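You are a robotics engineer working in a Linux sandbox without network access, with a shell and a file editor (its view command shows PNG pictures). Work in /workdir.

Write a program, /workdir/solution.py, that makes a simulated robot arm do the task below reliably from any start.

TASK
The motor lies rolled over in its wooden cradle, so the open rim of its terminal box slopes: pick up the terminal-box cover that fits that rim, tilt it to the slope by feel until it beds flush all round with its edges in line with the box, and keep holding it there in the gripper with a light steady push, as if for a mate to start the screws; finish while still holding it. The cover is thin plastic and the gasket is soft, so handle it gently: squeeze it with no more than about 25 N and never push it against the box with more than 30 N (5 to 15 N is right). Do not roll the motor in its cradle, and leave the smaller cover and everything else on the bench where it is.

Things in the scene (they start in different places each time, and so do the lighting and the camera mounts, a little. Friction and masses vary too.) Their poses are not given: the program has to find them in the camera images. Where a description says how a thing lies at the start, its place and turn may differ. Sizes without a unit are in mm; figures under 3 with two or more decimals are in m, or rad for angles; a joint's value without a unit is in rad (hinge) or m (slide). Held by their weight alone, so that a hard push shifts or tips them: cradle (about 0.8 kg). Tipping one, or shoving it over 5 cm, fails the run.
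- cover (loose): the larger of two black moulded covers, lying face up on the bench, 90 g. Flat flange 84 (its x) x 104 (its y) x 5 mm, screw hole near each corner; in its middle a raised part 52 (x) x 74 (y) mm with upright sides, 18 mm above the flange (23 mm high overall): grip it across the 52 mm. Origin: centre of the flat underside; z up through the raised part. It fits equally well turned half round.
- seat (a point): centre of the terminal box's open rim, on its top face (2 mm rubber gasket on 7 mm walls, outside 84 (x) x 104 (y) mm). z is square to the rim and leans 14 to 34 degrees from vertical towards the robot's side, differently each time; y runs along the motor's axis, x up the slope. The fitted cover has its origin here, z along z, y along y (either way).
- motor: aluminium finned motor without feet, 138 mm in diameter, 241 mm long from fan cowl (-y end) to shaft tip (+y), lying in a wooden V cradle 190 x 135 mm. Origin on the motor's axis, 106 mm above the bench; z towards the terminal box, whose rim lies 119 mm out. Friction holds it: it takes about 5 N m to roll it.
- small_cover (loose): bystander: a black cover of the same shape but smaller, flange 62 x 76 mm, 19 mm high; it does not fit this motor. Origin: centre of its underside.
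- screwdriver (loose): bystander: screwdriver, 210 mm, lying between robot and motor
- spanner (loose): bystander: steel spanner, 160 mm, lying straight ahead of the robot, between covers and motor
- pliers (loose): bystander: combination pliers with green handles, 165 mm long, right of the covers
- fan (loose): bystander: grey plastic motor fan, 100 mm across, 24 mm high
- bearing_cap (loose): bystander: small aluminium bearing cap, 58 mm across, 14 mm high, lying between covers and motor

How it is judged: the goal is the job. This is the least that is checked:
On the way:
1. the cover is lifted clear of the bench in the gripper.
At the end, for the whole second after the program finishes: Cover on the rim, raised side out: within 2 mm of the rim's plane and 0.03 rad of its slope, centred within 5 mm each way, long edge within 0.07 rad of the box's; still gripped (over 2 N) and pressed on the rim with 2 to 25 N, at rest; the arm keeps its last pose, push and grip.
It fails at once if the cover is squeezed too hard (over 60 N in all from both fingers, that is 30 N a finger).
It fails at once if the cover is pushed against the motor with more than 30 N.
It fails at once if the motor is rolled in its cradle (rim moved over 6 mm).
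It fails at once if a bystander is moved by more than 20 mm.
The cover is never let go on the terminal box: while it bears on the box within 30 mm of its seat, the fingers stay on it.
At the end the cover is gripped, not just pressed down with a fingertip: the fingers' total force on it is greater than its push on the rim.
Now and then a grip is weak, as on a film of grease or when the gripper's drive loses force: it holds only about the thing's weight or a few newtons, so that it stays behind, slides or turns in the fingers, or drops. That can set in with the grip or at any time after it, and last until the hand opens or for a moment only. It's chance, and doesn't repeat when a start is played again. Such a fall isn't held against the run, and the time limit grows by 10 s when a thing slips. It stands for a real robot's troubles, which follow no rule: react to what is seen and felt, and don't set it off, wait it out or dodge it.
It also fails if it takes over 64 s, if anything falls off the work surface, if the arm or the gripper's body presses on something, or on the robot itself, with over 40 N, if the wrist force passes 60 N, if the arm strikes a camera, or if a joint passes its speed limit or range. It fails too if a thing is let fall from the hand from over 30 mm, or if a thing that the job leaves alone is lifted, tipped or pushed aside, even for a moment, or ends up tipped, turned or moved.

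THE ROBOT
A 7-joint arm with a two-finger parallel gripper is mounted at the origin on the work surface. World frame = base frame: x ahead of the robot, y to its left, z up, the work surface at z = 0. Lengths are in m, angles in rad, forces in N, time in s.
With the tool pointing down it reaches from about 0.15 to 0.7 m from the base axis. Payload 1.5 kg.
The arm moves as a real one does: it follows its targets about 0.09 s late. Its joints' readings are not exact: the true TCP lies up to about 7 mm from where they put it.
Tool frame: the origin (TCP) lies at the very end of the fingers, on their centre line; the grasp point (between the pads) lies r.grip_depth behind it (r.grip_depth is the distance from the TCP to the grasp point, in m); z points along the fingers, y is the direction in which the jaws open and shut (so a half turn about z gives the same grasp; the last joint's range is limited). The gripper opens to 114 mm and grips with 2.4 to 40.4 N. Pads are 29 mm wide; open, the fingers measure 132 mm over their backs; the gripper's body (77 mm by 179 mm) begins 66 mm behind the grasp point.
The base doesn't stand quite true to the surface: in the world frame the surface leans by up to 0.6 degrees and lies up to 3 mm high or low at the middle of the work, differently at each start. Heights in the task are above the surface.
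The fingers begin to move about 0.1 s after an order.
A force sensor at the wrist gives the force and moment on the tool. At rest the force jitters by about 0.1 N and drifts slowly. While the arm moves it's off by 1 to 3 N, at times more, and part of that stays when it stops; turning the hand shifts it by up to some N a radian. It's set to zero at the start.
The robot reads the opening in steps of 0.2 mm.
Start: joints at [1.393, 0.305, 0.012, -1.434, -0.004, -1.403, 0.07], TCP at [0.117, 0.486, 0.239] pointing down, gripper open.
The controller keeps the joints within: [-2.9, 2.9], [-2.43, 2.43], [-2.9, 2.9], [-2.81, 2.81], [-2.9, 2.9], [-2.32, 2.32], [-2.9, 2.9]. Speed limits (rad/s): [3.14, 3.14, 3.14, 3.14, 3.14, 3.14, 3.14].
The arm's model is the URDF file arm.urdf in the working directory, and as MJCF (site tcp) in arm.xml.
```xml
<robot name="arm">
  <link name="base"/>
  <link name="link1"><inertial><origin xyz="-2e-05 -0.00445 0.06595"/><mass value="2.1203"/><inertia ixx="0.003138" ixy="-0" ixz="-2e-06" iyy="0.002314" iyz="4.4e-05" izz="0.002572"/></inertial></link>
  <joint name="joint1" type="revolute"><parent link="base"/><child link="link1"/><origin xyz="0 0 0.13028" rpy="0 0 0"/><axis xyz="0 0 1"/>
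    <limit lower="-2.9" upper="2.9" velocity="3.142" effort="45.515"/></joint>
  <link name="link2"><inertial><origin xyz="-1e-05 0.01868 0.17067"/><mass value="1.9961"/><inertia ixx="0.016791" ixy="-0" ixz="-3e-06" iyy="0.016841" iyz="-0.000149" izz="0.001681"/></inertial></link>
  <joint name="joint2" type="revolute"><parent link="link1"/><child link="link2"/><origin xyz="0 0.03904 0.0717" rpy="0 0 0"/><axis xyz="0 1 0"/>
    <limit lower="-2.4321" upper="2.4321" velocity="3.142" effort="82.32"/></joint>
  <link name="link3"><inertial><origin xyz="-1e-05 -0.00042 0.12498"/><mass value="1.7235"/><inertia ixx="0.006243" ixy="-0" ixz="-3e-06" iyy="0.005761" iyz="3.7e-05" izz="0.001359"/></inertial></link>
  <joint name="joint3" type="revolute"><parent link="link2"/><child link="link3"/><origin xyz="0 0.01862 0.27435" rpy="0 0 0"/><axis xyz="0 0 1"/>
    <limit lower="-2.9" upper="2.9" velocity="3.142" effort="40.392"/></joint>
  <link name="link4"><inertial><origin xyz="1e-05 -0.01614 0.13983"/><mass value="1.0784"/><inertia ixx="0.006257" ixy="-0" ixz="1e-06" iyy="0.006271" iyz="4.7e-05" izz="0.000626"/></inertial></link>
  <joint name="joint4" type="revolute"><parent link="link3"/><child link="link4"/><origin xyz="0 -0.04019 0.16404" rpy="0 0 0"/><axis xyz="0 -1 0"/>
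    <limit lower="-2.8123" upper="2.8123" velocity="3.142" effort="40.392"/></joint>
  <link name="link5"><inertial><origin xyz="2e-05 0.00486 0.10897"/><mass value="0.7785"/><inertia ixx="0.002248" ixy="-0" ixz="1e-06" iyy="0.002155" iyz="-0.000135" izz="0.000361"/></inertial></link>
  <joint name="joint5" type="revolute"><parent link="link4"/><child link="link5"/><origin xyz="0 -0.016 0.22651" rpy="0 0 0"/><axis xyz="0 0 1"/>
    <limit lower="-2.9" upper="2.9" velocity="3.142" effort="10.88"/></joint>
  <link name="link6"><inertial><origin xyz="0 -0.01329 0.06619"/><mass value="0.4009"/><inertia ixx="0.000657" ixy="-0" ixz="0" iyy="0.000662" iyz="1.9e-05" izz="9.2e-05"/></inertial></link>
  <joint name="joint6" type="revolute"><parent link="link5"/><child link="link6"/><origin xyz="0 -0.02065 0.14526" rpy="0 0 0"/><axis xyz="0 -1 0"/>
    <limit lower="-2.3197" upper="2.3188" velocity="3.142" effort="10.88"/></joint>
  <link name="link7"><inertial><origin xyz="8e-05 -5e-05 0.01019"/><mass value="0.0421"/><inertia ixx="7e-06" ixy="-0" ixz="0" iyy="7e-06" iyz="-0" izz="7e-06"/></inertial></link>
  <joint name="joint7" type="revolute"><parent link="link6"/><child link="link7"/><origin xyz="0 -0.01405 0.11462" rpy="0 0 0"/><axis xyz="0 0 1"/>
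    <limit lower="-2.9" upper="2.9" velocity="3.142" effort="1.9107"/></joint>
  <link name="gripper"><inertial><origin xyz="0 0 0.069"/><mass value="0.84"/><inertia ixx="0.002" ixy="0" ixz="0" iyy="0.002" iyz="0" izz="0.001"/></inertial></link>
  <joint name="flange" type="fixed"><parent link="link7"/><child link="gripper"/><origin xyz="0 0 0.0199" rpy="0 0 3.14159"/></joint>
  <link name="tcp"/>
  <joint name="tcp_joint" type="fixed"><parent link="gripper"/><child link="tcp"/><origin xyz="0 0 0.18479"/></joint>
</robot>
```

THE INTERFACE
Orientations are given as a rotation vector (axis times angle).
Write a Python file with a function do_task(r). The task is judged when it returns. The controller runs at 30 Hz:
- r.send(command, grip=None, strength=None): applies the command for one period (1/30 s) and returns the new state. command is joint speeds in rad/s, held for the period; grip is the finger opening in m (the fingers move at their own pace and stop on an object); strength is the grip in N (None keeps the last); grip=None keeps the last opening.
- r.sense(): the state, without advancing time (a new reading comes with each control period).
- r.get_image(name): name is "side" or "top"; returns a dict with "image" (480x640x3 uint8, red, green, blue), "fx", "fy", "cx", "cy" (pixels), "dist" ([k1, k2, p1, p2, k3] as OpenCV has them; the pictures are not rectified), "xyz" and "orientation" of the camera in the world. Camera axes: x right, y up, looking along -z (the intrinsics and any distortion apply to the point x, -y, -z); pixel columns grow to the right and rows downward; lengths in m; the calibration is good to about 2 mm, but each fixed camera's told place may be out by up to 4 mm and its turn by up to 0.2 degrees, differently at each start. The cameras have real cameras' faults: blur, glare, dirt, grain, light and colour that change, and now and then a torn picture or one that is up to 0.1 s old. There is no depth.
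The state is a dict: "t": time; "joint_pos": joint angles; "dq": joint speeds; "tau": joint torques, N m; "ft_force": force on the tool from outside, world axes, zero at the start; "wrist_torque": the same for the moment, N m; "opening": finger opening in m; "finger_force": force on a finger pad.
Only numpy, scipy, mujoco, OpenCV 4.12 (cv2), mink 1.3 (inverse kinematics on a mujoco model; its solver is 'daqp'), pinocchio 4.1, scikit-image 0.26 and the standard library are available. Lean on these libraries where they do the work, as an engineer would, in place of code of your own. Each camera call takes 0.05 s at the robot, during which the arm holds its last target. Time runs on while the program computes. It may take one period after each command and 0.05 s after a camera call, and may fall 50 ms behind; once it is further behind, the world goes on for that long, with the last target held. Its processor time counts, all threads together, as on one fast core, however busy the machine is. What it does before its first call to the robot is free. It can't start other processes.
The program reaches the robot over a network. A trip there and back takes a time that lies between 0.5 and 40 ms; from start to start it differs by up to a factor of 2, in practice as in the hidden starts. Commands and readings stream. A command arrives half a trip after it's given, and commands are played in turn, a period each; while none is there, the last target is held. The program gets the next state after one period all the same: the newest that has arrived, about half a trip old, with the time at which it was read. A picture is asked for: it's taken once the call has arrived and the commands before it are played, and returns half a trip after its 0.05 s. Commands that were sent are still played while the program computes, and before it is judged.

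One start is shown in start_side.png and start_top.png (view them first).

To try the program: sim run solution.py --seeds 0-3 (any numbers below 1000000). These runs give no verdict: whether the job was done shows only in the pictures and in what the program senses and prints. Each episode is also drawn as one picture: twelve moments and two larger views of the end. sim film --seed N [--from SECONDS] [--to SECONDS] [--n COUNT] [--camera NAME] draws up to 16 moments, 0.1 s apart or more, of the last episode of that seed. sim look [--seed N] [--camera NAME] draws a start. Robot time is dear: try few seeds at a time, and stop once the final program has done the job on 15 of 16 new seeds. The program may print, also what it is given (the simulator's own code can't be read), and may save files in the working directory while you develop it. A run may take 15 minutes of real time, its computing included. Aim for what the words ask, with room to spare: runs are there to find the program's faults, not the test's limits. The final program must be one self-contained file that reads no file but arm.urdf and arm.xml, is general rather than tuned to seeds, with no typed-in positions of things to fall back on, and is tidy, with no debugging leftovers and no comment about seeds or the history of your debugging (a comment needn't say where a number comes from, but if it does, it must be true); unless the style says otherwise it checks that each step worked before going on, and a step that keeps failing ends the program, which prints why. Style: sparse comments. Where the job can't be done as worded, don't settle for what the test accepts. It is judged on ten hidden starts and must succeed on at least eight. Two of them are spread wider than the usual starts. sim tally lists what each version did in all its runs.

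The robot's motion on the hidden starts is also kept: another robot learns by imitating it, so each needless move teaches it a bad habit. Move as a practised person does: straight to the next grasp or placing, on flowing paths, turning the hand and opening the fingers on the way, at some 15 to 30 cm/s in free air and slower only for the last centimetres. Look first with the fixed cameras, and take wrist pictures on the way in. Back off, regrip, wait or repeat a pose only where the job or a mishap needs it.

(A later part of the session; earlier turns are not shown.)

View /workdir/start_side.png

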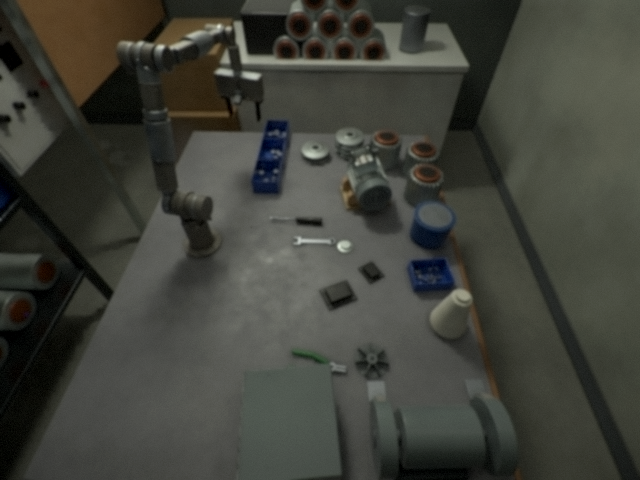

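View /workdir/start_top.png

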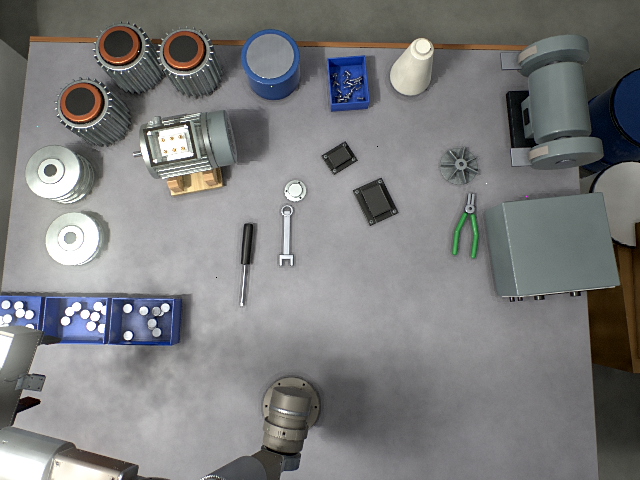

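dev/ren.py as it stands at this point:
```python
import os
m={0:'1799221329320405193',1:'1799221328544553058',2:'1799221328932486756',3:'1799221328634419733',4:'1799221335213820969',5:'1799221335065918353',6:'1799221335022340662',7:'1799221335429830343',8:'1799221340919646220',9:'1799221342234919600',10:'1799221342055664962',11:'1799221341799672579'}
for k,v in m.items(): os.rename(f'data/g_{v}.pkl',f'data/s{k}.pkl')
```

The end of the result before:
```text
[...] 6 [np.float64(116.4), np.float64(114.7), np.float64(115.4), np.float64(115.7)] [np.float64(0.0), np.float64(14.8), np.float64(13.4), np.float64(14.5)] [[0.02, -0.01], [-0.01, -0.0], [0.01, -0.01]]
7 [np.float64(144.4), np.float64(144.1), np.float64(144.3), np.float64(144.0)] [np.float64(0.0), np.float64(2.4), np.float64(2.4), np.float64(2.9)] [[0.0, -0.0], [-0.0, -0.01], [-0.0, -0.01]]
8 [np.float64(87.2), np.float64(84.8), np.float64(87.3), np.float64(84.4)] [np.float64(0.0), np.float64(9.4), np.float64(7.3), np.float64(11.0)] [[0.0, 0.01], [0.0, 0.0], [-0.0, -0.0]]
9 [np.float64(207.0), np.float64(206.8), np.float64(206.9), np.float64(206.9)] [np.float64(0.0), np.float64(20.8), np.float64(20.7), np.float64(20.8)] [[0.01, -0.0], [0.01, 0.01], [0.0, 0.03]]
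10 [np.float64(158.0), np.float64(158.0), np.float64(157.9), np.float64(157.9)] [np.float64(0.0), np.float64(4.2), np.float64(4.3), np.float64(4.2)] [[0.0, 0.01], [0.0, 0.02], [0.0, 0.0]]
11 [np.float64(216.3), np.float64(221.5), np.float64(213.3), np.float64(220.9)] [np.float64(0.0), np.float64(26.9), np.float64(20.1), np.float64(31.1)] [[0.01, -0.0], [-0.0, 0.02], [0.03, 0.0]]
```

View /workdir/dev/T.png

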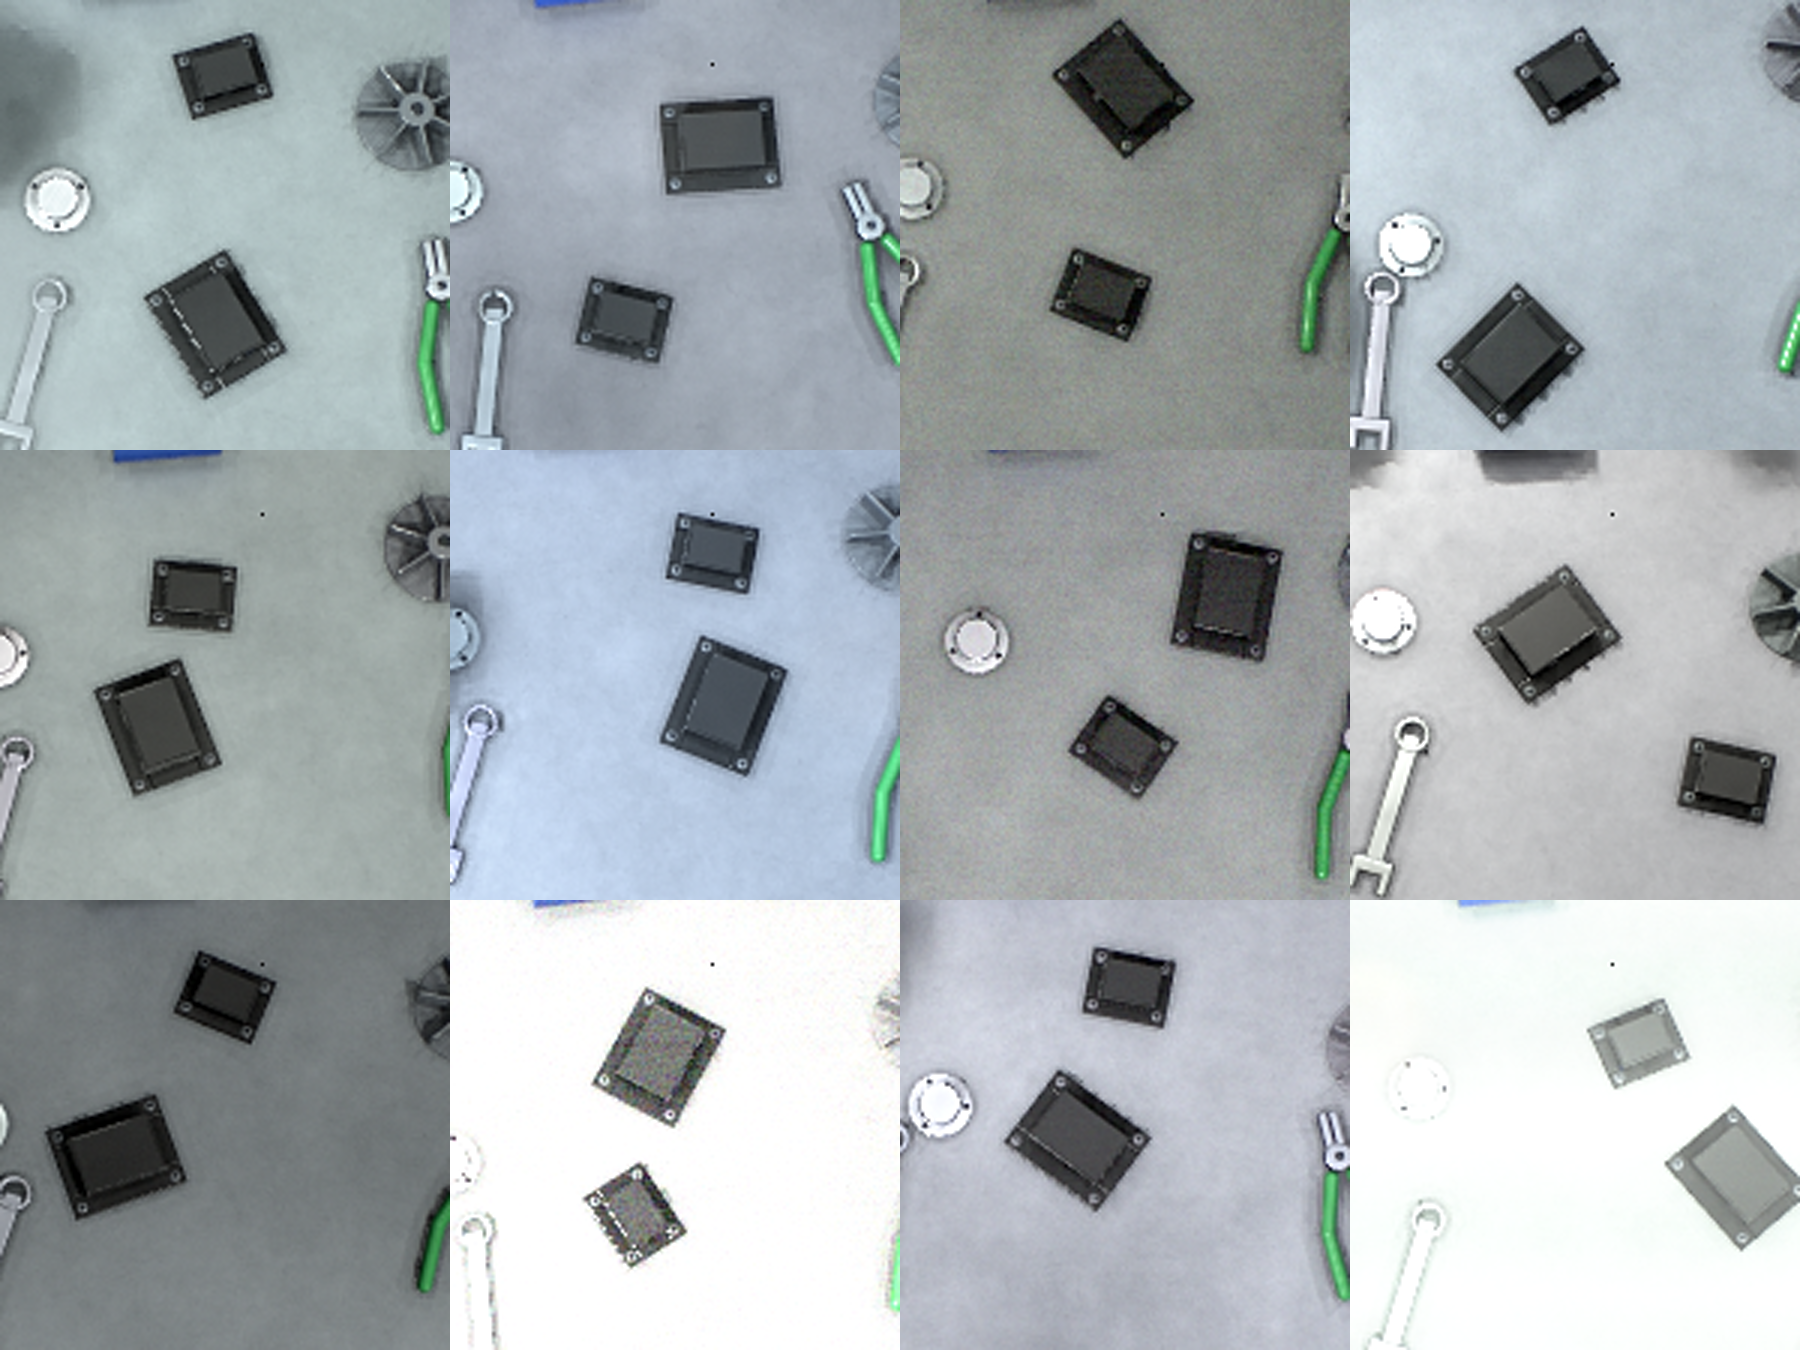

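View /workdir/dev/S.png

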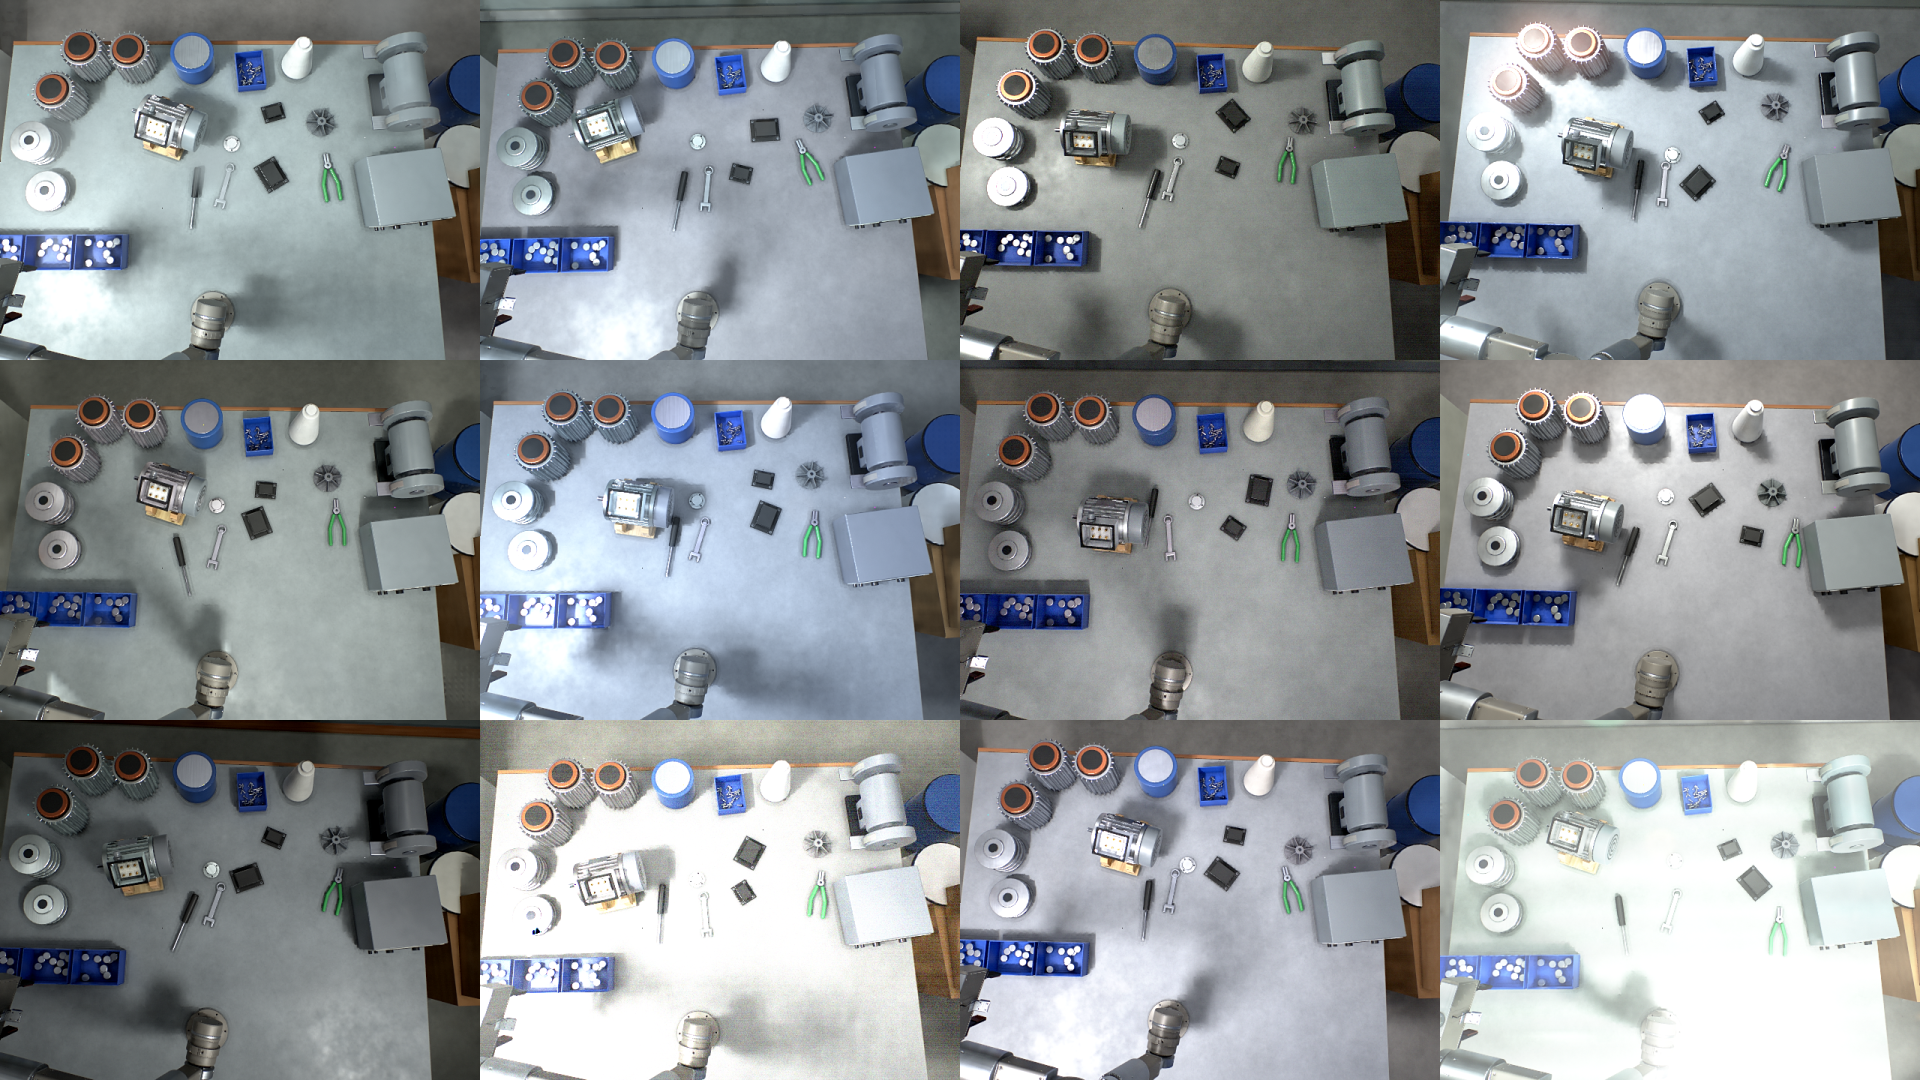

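```bash
cd /workdir; cat > dev/vis.py <<'E'
import cv2
import mink
import mujoco
import numpy as np
from numpy.lib.stride_tricks import sliding_window_view
from scipy.interpolate import BSpline
from scipy.ndimage import map_coordinates
from scipy.optimize import least_squares
from scipy.spatial.transform import Rotation as Rot

DT = 1 / 30
UP = np.array([0.0, 0.0, 1.0])
HALF_X, HALF_Y = 0.042, 0.052  # of the flange and of the rim alike
FLANGE, BOSS_WIDTH, WALL = 0.005, 0.052, 0.007
AXIS_HEIGHT, RIM_OUT = 0.106, 0.119


class Failure(Exception):
    pass


def turn(vector):
    return Rot.from_rotvec(vector).as_matrix()


def rotvec(matrix):
    return Rot.from_matrix(matrix).as_rotvec()


class View:
    """Several pictures from the top camera, merged against grain and tearing."""

    def __init__(self, shots):
        shot = shots[0]
        self.eye = np.array(shot["xyz"], float)
        self.axes = turn(shot["orientation"]) * [1, -1, -1]
        self.focal = np.array([shot["fx"], shot["fy"]])
        self.centre = np.array([shot["cx"], shot["cy"]])
        greys = np.sort([cv2.cvtColor(s["image"].astype(np.float32), cv2.COLOR_RGB2GRAY) for s in shots], axis=0)
        self.grey = (greys[1:-1] if len(greys) > 2 else greys).mean(0)
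        self.log = np.log(cv2.GaussianBlur(self.grey, (0, 0), 0.8) + 20)
        gradient = np.array([cv2.Sobel(self.log, cv2.CV_32F, *d) / 8 for d in ((1, 0), (0, 1))])
        self.edge = gradient / np.sqrt((gradient ** 2).sum(0) + 0.06 ** 2)

    def project(self, points):
        local = (points - self.eye) @ self.axes
        return local[..., :2] / local[..., 2:] * self.focal + self.centre

    def locate(self, pixel, point, normal=UP):
        """Where the ray of a pixel meets the plane through a point."""
        ray = self.axes @ np.append((pixel - self.centre) / self.focal, 1)
        return self.eye + ray * ((point - self.eye) @ normal) / (ray @ normal)

    def sample(self, picture, points):
        pixels = self.project(points)
        return map_coordinates(picture, [pixels[..., 1], pixels[..., 0]], order=1, mode="nearest")

    def outline_pixels(self, outline, position, axes):
        points = position + outline[:, 0] @ axes.T
        pixels = self.project(points)
        towards = self.project(points + 1e-3 * outline[:, 1] @ axes.T) - pixels
        return pixels, towards / np.linalg.norm(towards, axis=-1, keepdims=True)

    def match(self, outline, position, axes):
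        pixels, towards = self.outline_pixels(outline, position, axes)
        seen = [map_coordinates(e, pixels.T[::-1], order=1) for e in self.edge]
        return float(np.mean(np.sum(np.transpose(seen) * towards, axis=1)))


def rectangle(half_x, half_y, z, sign, count=6):
    """Pieces of a rectangular outline: a point and the direction from dark to bright."""
    along = (np.arange(count) + 0.5) / count * 2 - 1
    pieces = []
    for side in (-1, 1):
        pieces += [([side * half_x, a * (half_y - 0.004), z], [side * sign, 0, 0]) for a in along]
        pieces += [([a * (half_x - 0.004), side * half_y, z], [0, side * sign, 0]) for a in along]
    return np.array(pieces, float)


COVER_OUTLINE = rectangle(HALF_X, HALF_Y, FLANGE / 2, 1, 8)
RIM_OUTLINE = np.concatenate([rectangle(HALF_X, HALF_Y, -0.001, 1), rectangle(HALF_X - WALL, HALF_Y - WALL, -0.001, -1)])


def cover_pose(x, y, yaw):
    return np.array([x, y, 0.0]), turn(yaw * UP)


def seat_pose(x, y, yaw, slope):
    return np.array([x, y, AXIS_HEIGHT + RIM_OUT * np.cos(slope)]), turn(yaw * UP) @ turn([0, -slope, 0])


def search(view, outline, pose, variants, keep=4, tile=64, pad=48):
    """The best matches of an outline within the arm's reach, as (x, y, *variant)."""
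    angles = np.arange(24) * np.pi / 12
    edge = np.pad(view.edge, ((0, 0), (pad, pad + tile), (pad, pad + tile)))
    maps = np.array([(40 * (np.cos(a) * edge[0] + np.sin(a) * edge[1])).astype(np.int8) for a in angles])
    windows = sliding_window_view(maps, (tile, tile), axis=(1, 2))
    poses = [pose(0, 0, *variant) for variant in variants]
    found = []
    for top in range(0, view.grey.shape[0], tile):
        for left in range(0, view.grey.shape[1], tile):
            middle = np.array([left, top]) + tile // 2
            spot = view.locate(middle, poses[0][0])
            if spot[0] < 0.05 or not 0.15 < np.hypot(*spot[:2]) < 0.8:
                continue
            best = (-np.inf,)
            for variant, (origin, axes) in zip(variants, poses):
                pixels, towards = view.outline_pixels(outline, view.locate(middle, origin), axes)
                u, v = (np.rint(pixels).astype(int) - tile // 2 + pad).T
                bins = np.rint(np.arctan2(towards[:, 1], towards[:, 0]) * 12 / np.pi).astype(int) % 24
                score = windows[bins, v, u].sum(0, dtype=np.int16)
                row, column = np.unravel_index(score.argmax(), score.shape)
                if score[row, column] > best[0]:
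                    place = view.locate(np.array([left + column, top + row]), origin)
                    best = (score[row, column], [*place[:2], *variant])
            found.append(best)
    return [guess for _, guess in sorted(found, key=lambda f: -f[0])[:keep]]


def edge_pixels(view, outline, position, axes, reach):
    """Sub-pixel edge nearest to each piece of the outline, and how strong it is."""
    across = np.arange(-reach, reach + 1e-6, 0.00025)
    along = np.linspace(-0.005, 0.005, 5)
    points, normals = outline[:, 0], outline[:, 1]
    grid = (points[:, None, None] + across[:, None, None] * normals[:, None, None]
            + along[:, None] * np.cross(normals, UP)[:, None, None])
    step = 0.0012 * normals[:, None, None]
    rise = (view.sample(view.grey, position + (grid + step) @ axes.T)
            - view.sample(view.grey, position + (grid - step) @ axes.T)).mean(2)
    peak = np.maximum(rise.max(1), 1e-3)
    weight = np.maximum(rise - 0.6 * peak[:, None], 0) + 1e-9
    shift = weight @ across / weight.sum(1)
    strength = np.minimum(peak / (0.6 * np.median(peak)), 1)
    return view.project(position + (points + shift[:, None] * normals) @ axes.T), strength


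def refine(view, outline, pose, guess):
    """Fit a pose to the edges; the last parameter lets the dark part look thicker or thinner."""
    def grown(swell):
        return np.stack([outline[:, 0] + swell * outline[:, 1], outline[:, 1]], axis=1)

    def misfit(values):
        pixels, towards = view.outline_pixels(grown(values[-1]), *pose(*values[:-1]))
        return np.append(strength * np.sum((pixels - seen) * towards, axis=1), values[-1] / 0.003)

    values = np.append(guess, 0.0)
    for reach in (0.004, 0.003, 0.002):
        seen, strength = edge_pixels(view, grown(values[-1]), *pose(*values[:-1]), reach)
        values = least_squares(misfit, values, loss="soft_l1", f_scale=0.25, x_scale="jac", max_nfev=6).x
    return view.match(outline, *pose(*values[:-1])), values[:-1]


def find(view, outline, pose, variants):
    fits = [refine(view, outline, pose, guess) for guess in search(view, outline, pose, variants, keep=2)]
    return max(fits, key=lambda fit: fit[0])


def find_cover(view):
    return find(view, COVER_OUTLINE, cover_pose, [(yaw,) for yaw in np.radians(np.arange(0, 180, 7.5))])


def find_seat(view):
    return find(view, RIM_OUTLINE, seat_pose, [(yaw, slope) for yaw in np.radians(np.arange(-48, 49, 6)) for slope in (0.3, 0.52)])
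E
cat > dev/tv.py <<'E'
import sys,pickle,time; sys.path.insert(0,'dev')
from vis import *
import vis
T=[]
for k in range(12):
    s,ims=pickle.load(open(f'data/s{k}.pkl','rb'))
    assert not np.any(ims['top'][0]['dist'])
    t=time.process_time()
    v=View(ims['top']); c=find_cover(v); t1=time.process_time(); m=find_seat(v); t2=time.process_time()
    o=[round(refine(v,RIM_OUTLINE,seat_pose,g)[0],2) for g in search(v,RIM_OUTLINE,seat_pose,[(yaw, slope) for yaw in np.radians(np.arange(-48, 49, 6)) for slope in (0.3, 0.52)])]
    o2=[round(refine(v,COVER_OUTLINE,cover_pose,g)[0],2) for g in search(v,COVER_OUTLINE,cover_pose,[(yaw,) for yaw in np.radians(np.arange(0, 180, 7.5))])]
    print(k,round(c[0],2),c[1].round(4),round(m[0],2),m[1].round(4),np.degrees(m[1][3]).round(1),round(t1-t,2),round(t2-t1,2),o,o2)
    p,R=seat_pose(*m[1]); u=v.project(p).astype(int)
    im=cv2.resize(ims['top'][0]['image'][u[1]-38:u[1]+38,u[0]-38:u[0]+38],None,fx=6,fy=6,interpolation=cv2.INTER_CUBIC)
    for q in v.outline_pixels(RIM_OUTLINE,p,R)[0]: cv2.circle(im,tuple(np.rint((q-u+38+.5)*6-.5).astype(int)),2,(255,0,0),-1)
    T.append(im)
cv2.imwrite(f'dev/T.png',np.vstack([np.hstack(T[i:i+4]) for i in (0,4,8)])[...,::-1])
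E
OMP_NUM_THREADS=1 python dev/tv.py
```

View /workdir/dev/T.png

```text
0 0.97 [ 0.4609 -0.1996  2.0952] 0.93 [ 0.5672  0.1711 -0.3452  0.517 ] 29.6 0.13 0.17 [0.93, 0.47, 0.37, 0.42] [0.97, 0.61, 0.54, 0.56]
1 0.96 [ 0.6204 -0.2435  0.0431] 0.97 [0.5814 0.2959 0.3129 0.3319] 19.0 0.11 0.15 [0.97, 0.44, 0.45, 0.37] [0.96, 0.72, 0.66, 0.58]
2 0.97 [ 0.6845 -0.2114  2.2887] 0.95 [ 0.5192  0.2754 -0.0459  0.587 ] 33.6 0.11 0.16 [0.95, 0.95, 0.52, 0.45] [0.97, 0.78, 0.69, 0.67]
3 0.97 [ 0.4098 -0.1246  0.8028] 0.92 [ 0.4637  0.2394 -0.1909  0.5511] 31.6 0.1 0.16 [0.92, 0.52, 0.5, 0.43] [0.97, 0.73, 0.71, 0.72]
4 0.98 [ 0.5075 -0.1301  1.9372] 0.97 [ 0.5554  0.1929 -0.3003  0.494 ] 28.3 0.1 0.16 [0.97, 0.49, 0.38, 0.36] [0.98, 0.78, 0.54, 0.65]
5 0.97 [ 0.51   -0.2526  1.1727] 0.94 [ 0.5132  0.1972 -0.1549  0.2667] 15.3 0.1 0.15 [0.94, 0.94, 0.94, 0.94] [0.97, 0.74, 0.63, 0.66]
6 0.97 [ 0.626  -0.3029  1.3832] 0.98 [ 0.429   0.214  -0.0823  0.5868] 33.6 0.11 0.16 [0.98, 0.57, 0.42, 0.49] [0.97, 0.72, 0.72, 0.6]
7 0.96 [ 0.5878 -0.1569  0.6437] 0.97 [ 0.454   0.2614 -0.1874  0.3451] 19.8 0.1 0.16 [0.97, 0.5, 0.4, 0.39] [0.96, 0.83, 0.74, 0.68]
8 0.97 [ 0.5185 -0.1218  0.3627] 0.93 [0.4869 0.2406 0.1983 0.5626] 32.2 0.11 0.15 [0.93, 0.46, 0.47, 0.39] [0.97, 0.69, 0.72, 0.6]
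9 0.97 [ 0.6186 -0.1956  1.0406] 0.78 [0.4614 0.2846 0.1884 0.4927] 28.2 0.11 0.15 [0.78, 0.53, 0.38, 0.4] [0.97, 0.62, 0.63, 0.47]
10 0.97 [ 0.5122 -0.1731  2.5198] 0.96 [ 0.5572  0.1806 -0.2459  0.3922] 22.5 0.1 0.15 [0.96, 0.52, 0.52, 0.45] [0.97, 0.58, 0.72, 0.71]
11 0.94 [ 0.4971 -0.3327  2.258 ] 0.91 [ 0.6115  0.2851 -0.3305  0.3254] 18.6 0.11 0.14 [0.91, 0.34, 0.35, 0.39] [0.94, 0.6, 0.56, 0.32]
```

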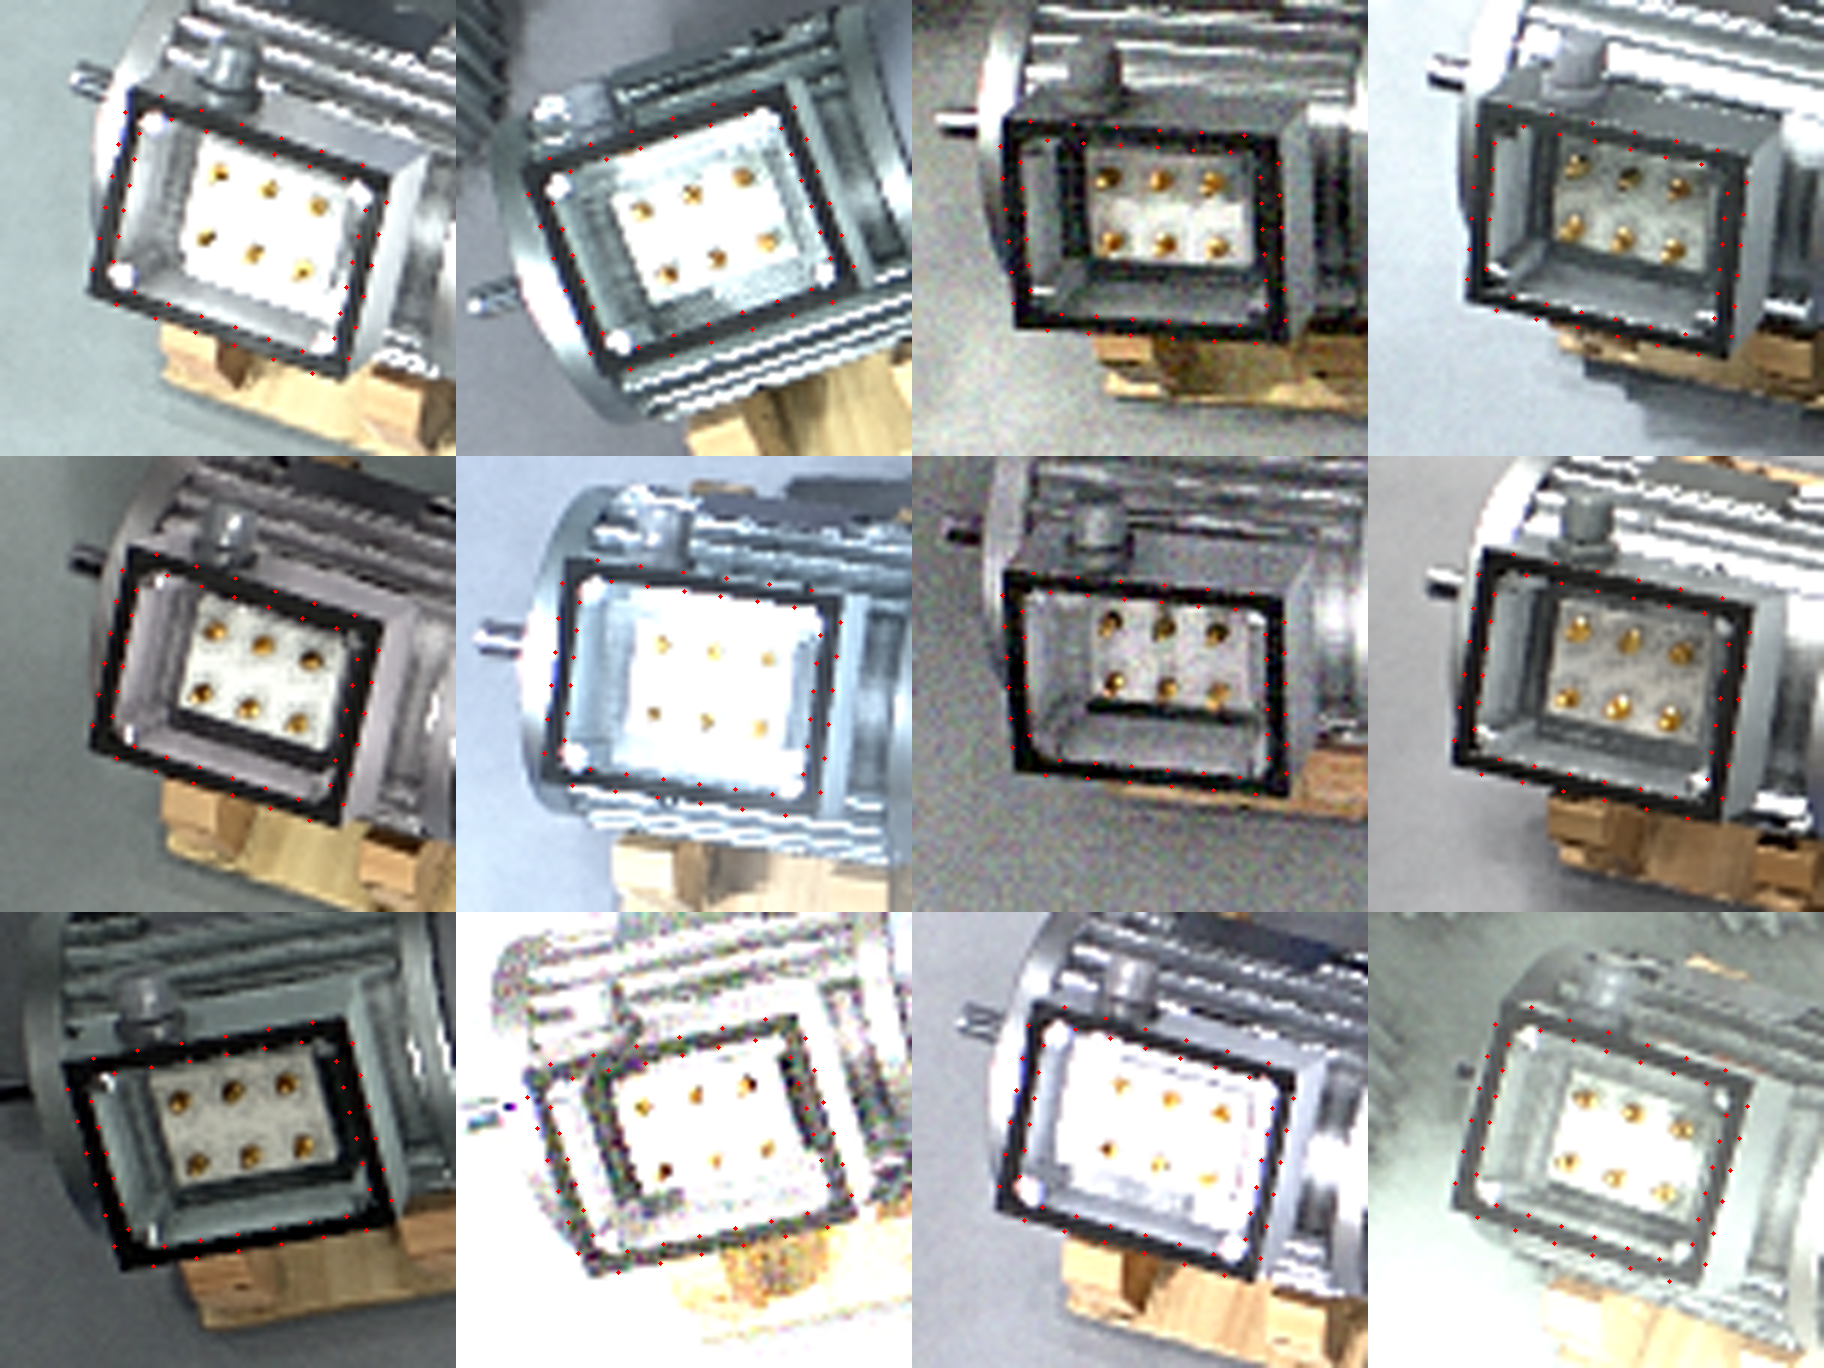

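```bash
cd /workdir; cat > dev/arm.py <<'E'


class Arm:
    """Streams tool poses to the robot."""

    def __init__(self, r, model):
        self.r = r
        self.state = r.sense()
        self.target = mink.Configuration(model, np.array(self.state["joint_pos"], float))
        self.actual = mink.Configuration(model)
        self.tool = mink.FrameTask("tcp", "site", position_cost=1.0, orientation_cost=0.5)
        self.posture = mink.PostureTask(model, cost=[0.002, 0.002, 0.02, 0.002, 0.002, 0.002, 0.002], gain=0.03)
        self.posture.set_target(self.target.q.copy())
        self.limits = [mink.ConfigurationLimit(model, min_distance_from_limits=0.05),
                       mink.VelocityLimit(model, {f"joint{i + 1}": 2.2 for i in range(7)})]
        self.position, self.axes = self.pose(self.target)
        self.grip = self.strength = None

    @staticmethod
    def pose(configuration):
        site = configuration.data.site("tcp")
        return site.xpos.copy(), site.xmat.reshape(3, 3).copy()

    def measured(self):
        self.actual.update(np.array(self.state["joint_pos"], float))
        return self.pose(self.actual)

    def step(self, position=None, axes=None):
        self.position = self.position if position is None else position
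        self.axes = self.axes if axes is None else axes
        self.tool.set_target(mink.SE3.from_rotation_and_translation(mink.SO3.from_matrix(self.axes), self.position))
        speeds = mink.solve_ik(self.target, [self.tool, self.posture], DT, "daqp", damping=1e-6, limits=self.limits)
        self.target.integrate_inplace(speeds, DT)
        self.state = self.r.send(speeds, grip=self.grip, strength=self.strength)

    def hold(self, periods):
        states = []
        for _ in range(periods):
            self.step()
            states.append(self.state)
        return states

    def follow(self, points, axes, turning=(0.0, 1.0), speed=0.28, end_speed=0.0):
        """Sweep along the curve that the points span, turning the hand on the way; yields the share done."""
        points = np.array([self.position, *points])
        degree = min(3, len(points) - 1)
        knots = np.r_[np.zeros(degree), np.linspace(0, 1, len(points) - degree + 1), np.ones(degree)]
        curve = BSpline(knots, points, degree)(np.linspace(0, 1, 400))
        length = np.r_[0, np.cumsum(np.linalg.norm(np.diff(curve, axis=0), axis=1))]
        speeds = np.minimum(speed, np.minimum(np.sqrt(2 * 0.5 * length + 1e-4), np.sqrt(2 * 0.3 * (length[-1] - length) + end_speed ** 2)))
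        times = np.r_[0, np.cumsum(2 * np.diff(length) / (speeds[1:] + speeds[:-1]))]
        start, swing = self.axes, rotvec(axes @ self.axes.T)
        for t in np.linspace(0, times[-1], int(times[-1] / DT) + 2)[1:]:
            share = np.interp(t, times, length) / length[-1]
            a = np.clip((share - turning[0]) / (turning[1] - turning[0]), 0, 1)
            self.step(np.array([np.interp(t, times, c) for c in curve.T]), turn(swing * a * a * (3 - 2 * a)) @ start)
            yield share


MODEL = mujoco.MjModel.from_xml_path("arm.xml")
FLIP = np.array([[0, 1, 0], [1, 0, 0], [0, 0, -1.0]])
HALF = np.diag([-1, -1, 1.0])
E
cat > dev/log.py <<'E'

import pickle, time
class Rec:
    def __init__(s,r): s.r=r; s.log=[]; s.ims=[]; s.grip_depth=r.grip_depth; s.arm=None; s.notes={}
    def sense(s): return s.r.sense()
    def send(s,c,grip=None,strength=None):
        st=s.r.send(c,grip=grip,strength=strength)
        import sys
        f=sys._getframe(1); a=f.f_locals['self']; names=[]
        while f: names.append(f.f_code.co_name); f=f.f_back
        s.log.append(dict(st,cmd=np.array(c),qt=a.target.q.copy(),p=a.position.copy(),R=a.axes.copy(),grip=grip,stack=names[:5])); return st
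    def get_image(s,n):
        im=s.r.get_image(n); s.ims.append((len(s.log),n,im)); return im
_do=do_task
def do_task(r):
    global REC
    REC=Rec(r)
    try: _do(REC)
    finally:
        for _ in range(3): REC.get_image('top')
        REC.get_image('side')
        name='data/r_%d.pkl'%time.time_ns()
        pickle.dump((REC.log,REC.ims,REC.notes),open(name,'wb')); print('LOG',name)
E
cat > dev/proto.py <<'E'

def do_task(r):
    v=View([r.get_image('top') for _ in range(4)])
    cp,cR=cover_pose(*find_cover(v)[1]); sv=find_seat(v)[1]; sp,sR=seat_pose(*sv)
    REC.notes.update(cp=cp,cR=cR,sp=sp,sR=sR,sv=sv)
    a=Arm(r,MODEL)
    print(a.axes.round(2))
    G=min([cR@FLIP,cR@HALF@FLIP],key=lambda R:np.linalg.norm(rotvec(R@a.axes.T)))
    a.grip=0.076; a.strength=20
    h=a.position[2]
    for _ in a.follow([(a.position+cp)/2*[1,1,0]+h*UP,cp+0.15*UP,cp+0.022*UP],G,(0,0.85),end_speed=0.02): pass
    F=[]
    for i in range(70):
        a.step(a.position-0.015*DT*UP); F.append(a.state['ft_force'][2])
        if i>8 and F[-1]-np.mean(F[4:9])>4: break
    a.hold(10)
    for i in range(6): a.step(a.position+0.0005*UP)
    a.grip=0.04
    a.hold(30)
    S=min([sR@FLIP,sR@HALF@FLIP],key=lambda R:np.linalg.norm(rotvec(R@a.axes.T)))
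    n=sR[:,2]; hov=sp+n*0.035
    p=a.position
    for _ in a.follow([p+0.15*UP,(p+hov)/2*[1,1,0]+(hov[2]+0.05)*UP,hov+0.06*n,hov],S,(0.1,0.9)): pass
    a.hold(10)
    for _ in range(3): r.get_image('top')
    r.get_image('side')
    f0=np.mean([s['ft_force'] for s in a.hold(5)],0)
    for i in range(120):
        a.step(a.position-0.012*DT*n)
        if (a.state['ft_force']-f0)@n>5: break
    a.hold(15)
    for i in range(45):
        a.step(a.position-n*DT*np.clip(0.0006*(10-(a.state['ft_force']-f0)@n),-.01,.01))
    for ax in (1,0):
      for sg,N in ((1,30),(-1,60),(1,30)):
        for i in range(N):
            W=turn(sR[:,ax]*sg*0.05*DT); c=a.position-0.006*n
            a.step(c+W@(a.position-c)-n*DT*np.clip(0.0008*(10-(a.state['ft_force']-f0)@n),-.01,.01),W@a.axes)
E
cat dev/vis.py dev/arm.py dev/proto.py dev/log.py > dev/p.py; sim run dev/p.py --seeds 0-1
```

```text
seed 0: ran (24.48 s, 0.23 s of it while the program computed)
  peaks (forces smoothed over 0.04 s; joint_speed as a share of its limit): {'wrist_N': 14.92, 'joint_speed': 0.27}
  printed:
    [[ 0.23  0.97 -0.01]
     [ 0.97 -0.23 -0.  ]
     [-0.   -0.01 -1.  ]]
    LOG data/r_1799221526466258043.pkl
seed 1: ran (26.36 s, 0.21 s of it while the program computed)
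  peaks (forces smoothed over 0.04 s; joint_speed as a share of its limit): {'wrist_N': 14.26, 'joint_speed': 0.28}
  printed:
    [[ 0.23  0.97 -0.01]
     [ 0.97 -0.23 -0.  ]
     [-0.   -0.01 -1.  ]]
    LOG data/r_1799221526870261012.pkl
seed 0 drawn, picture: /workdir/pics/film_14_0.png
seed 1 drawn, picture: /workdir/pics/film_14_1.png
2 run
```

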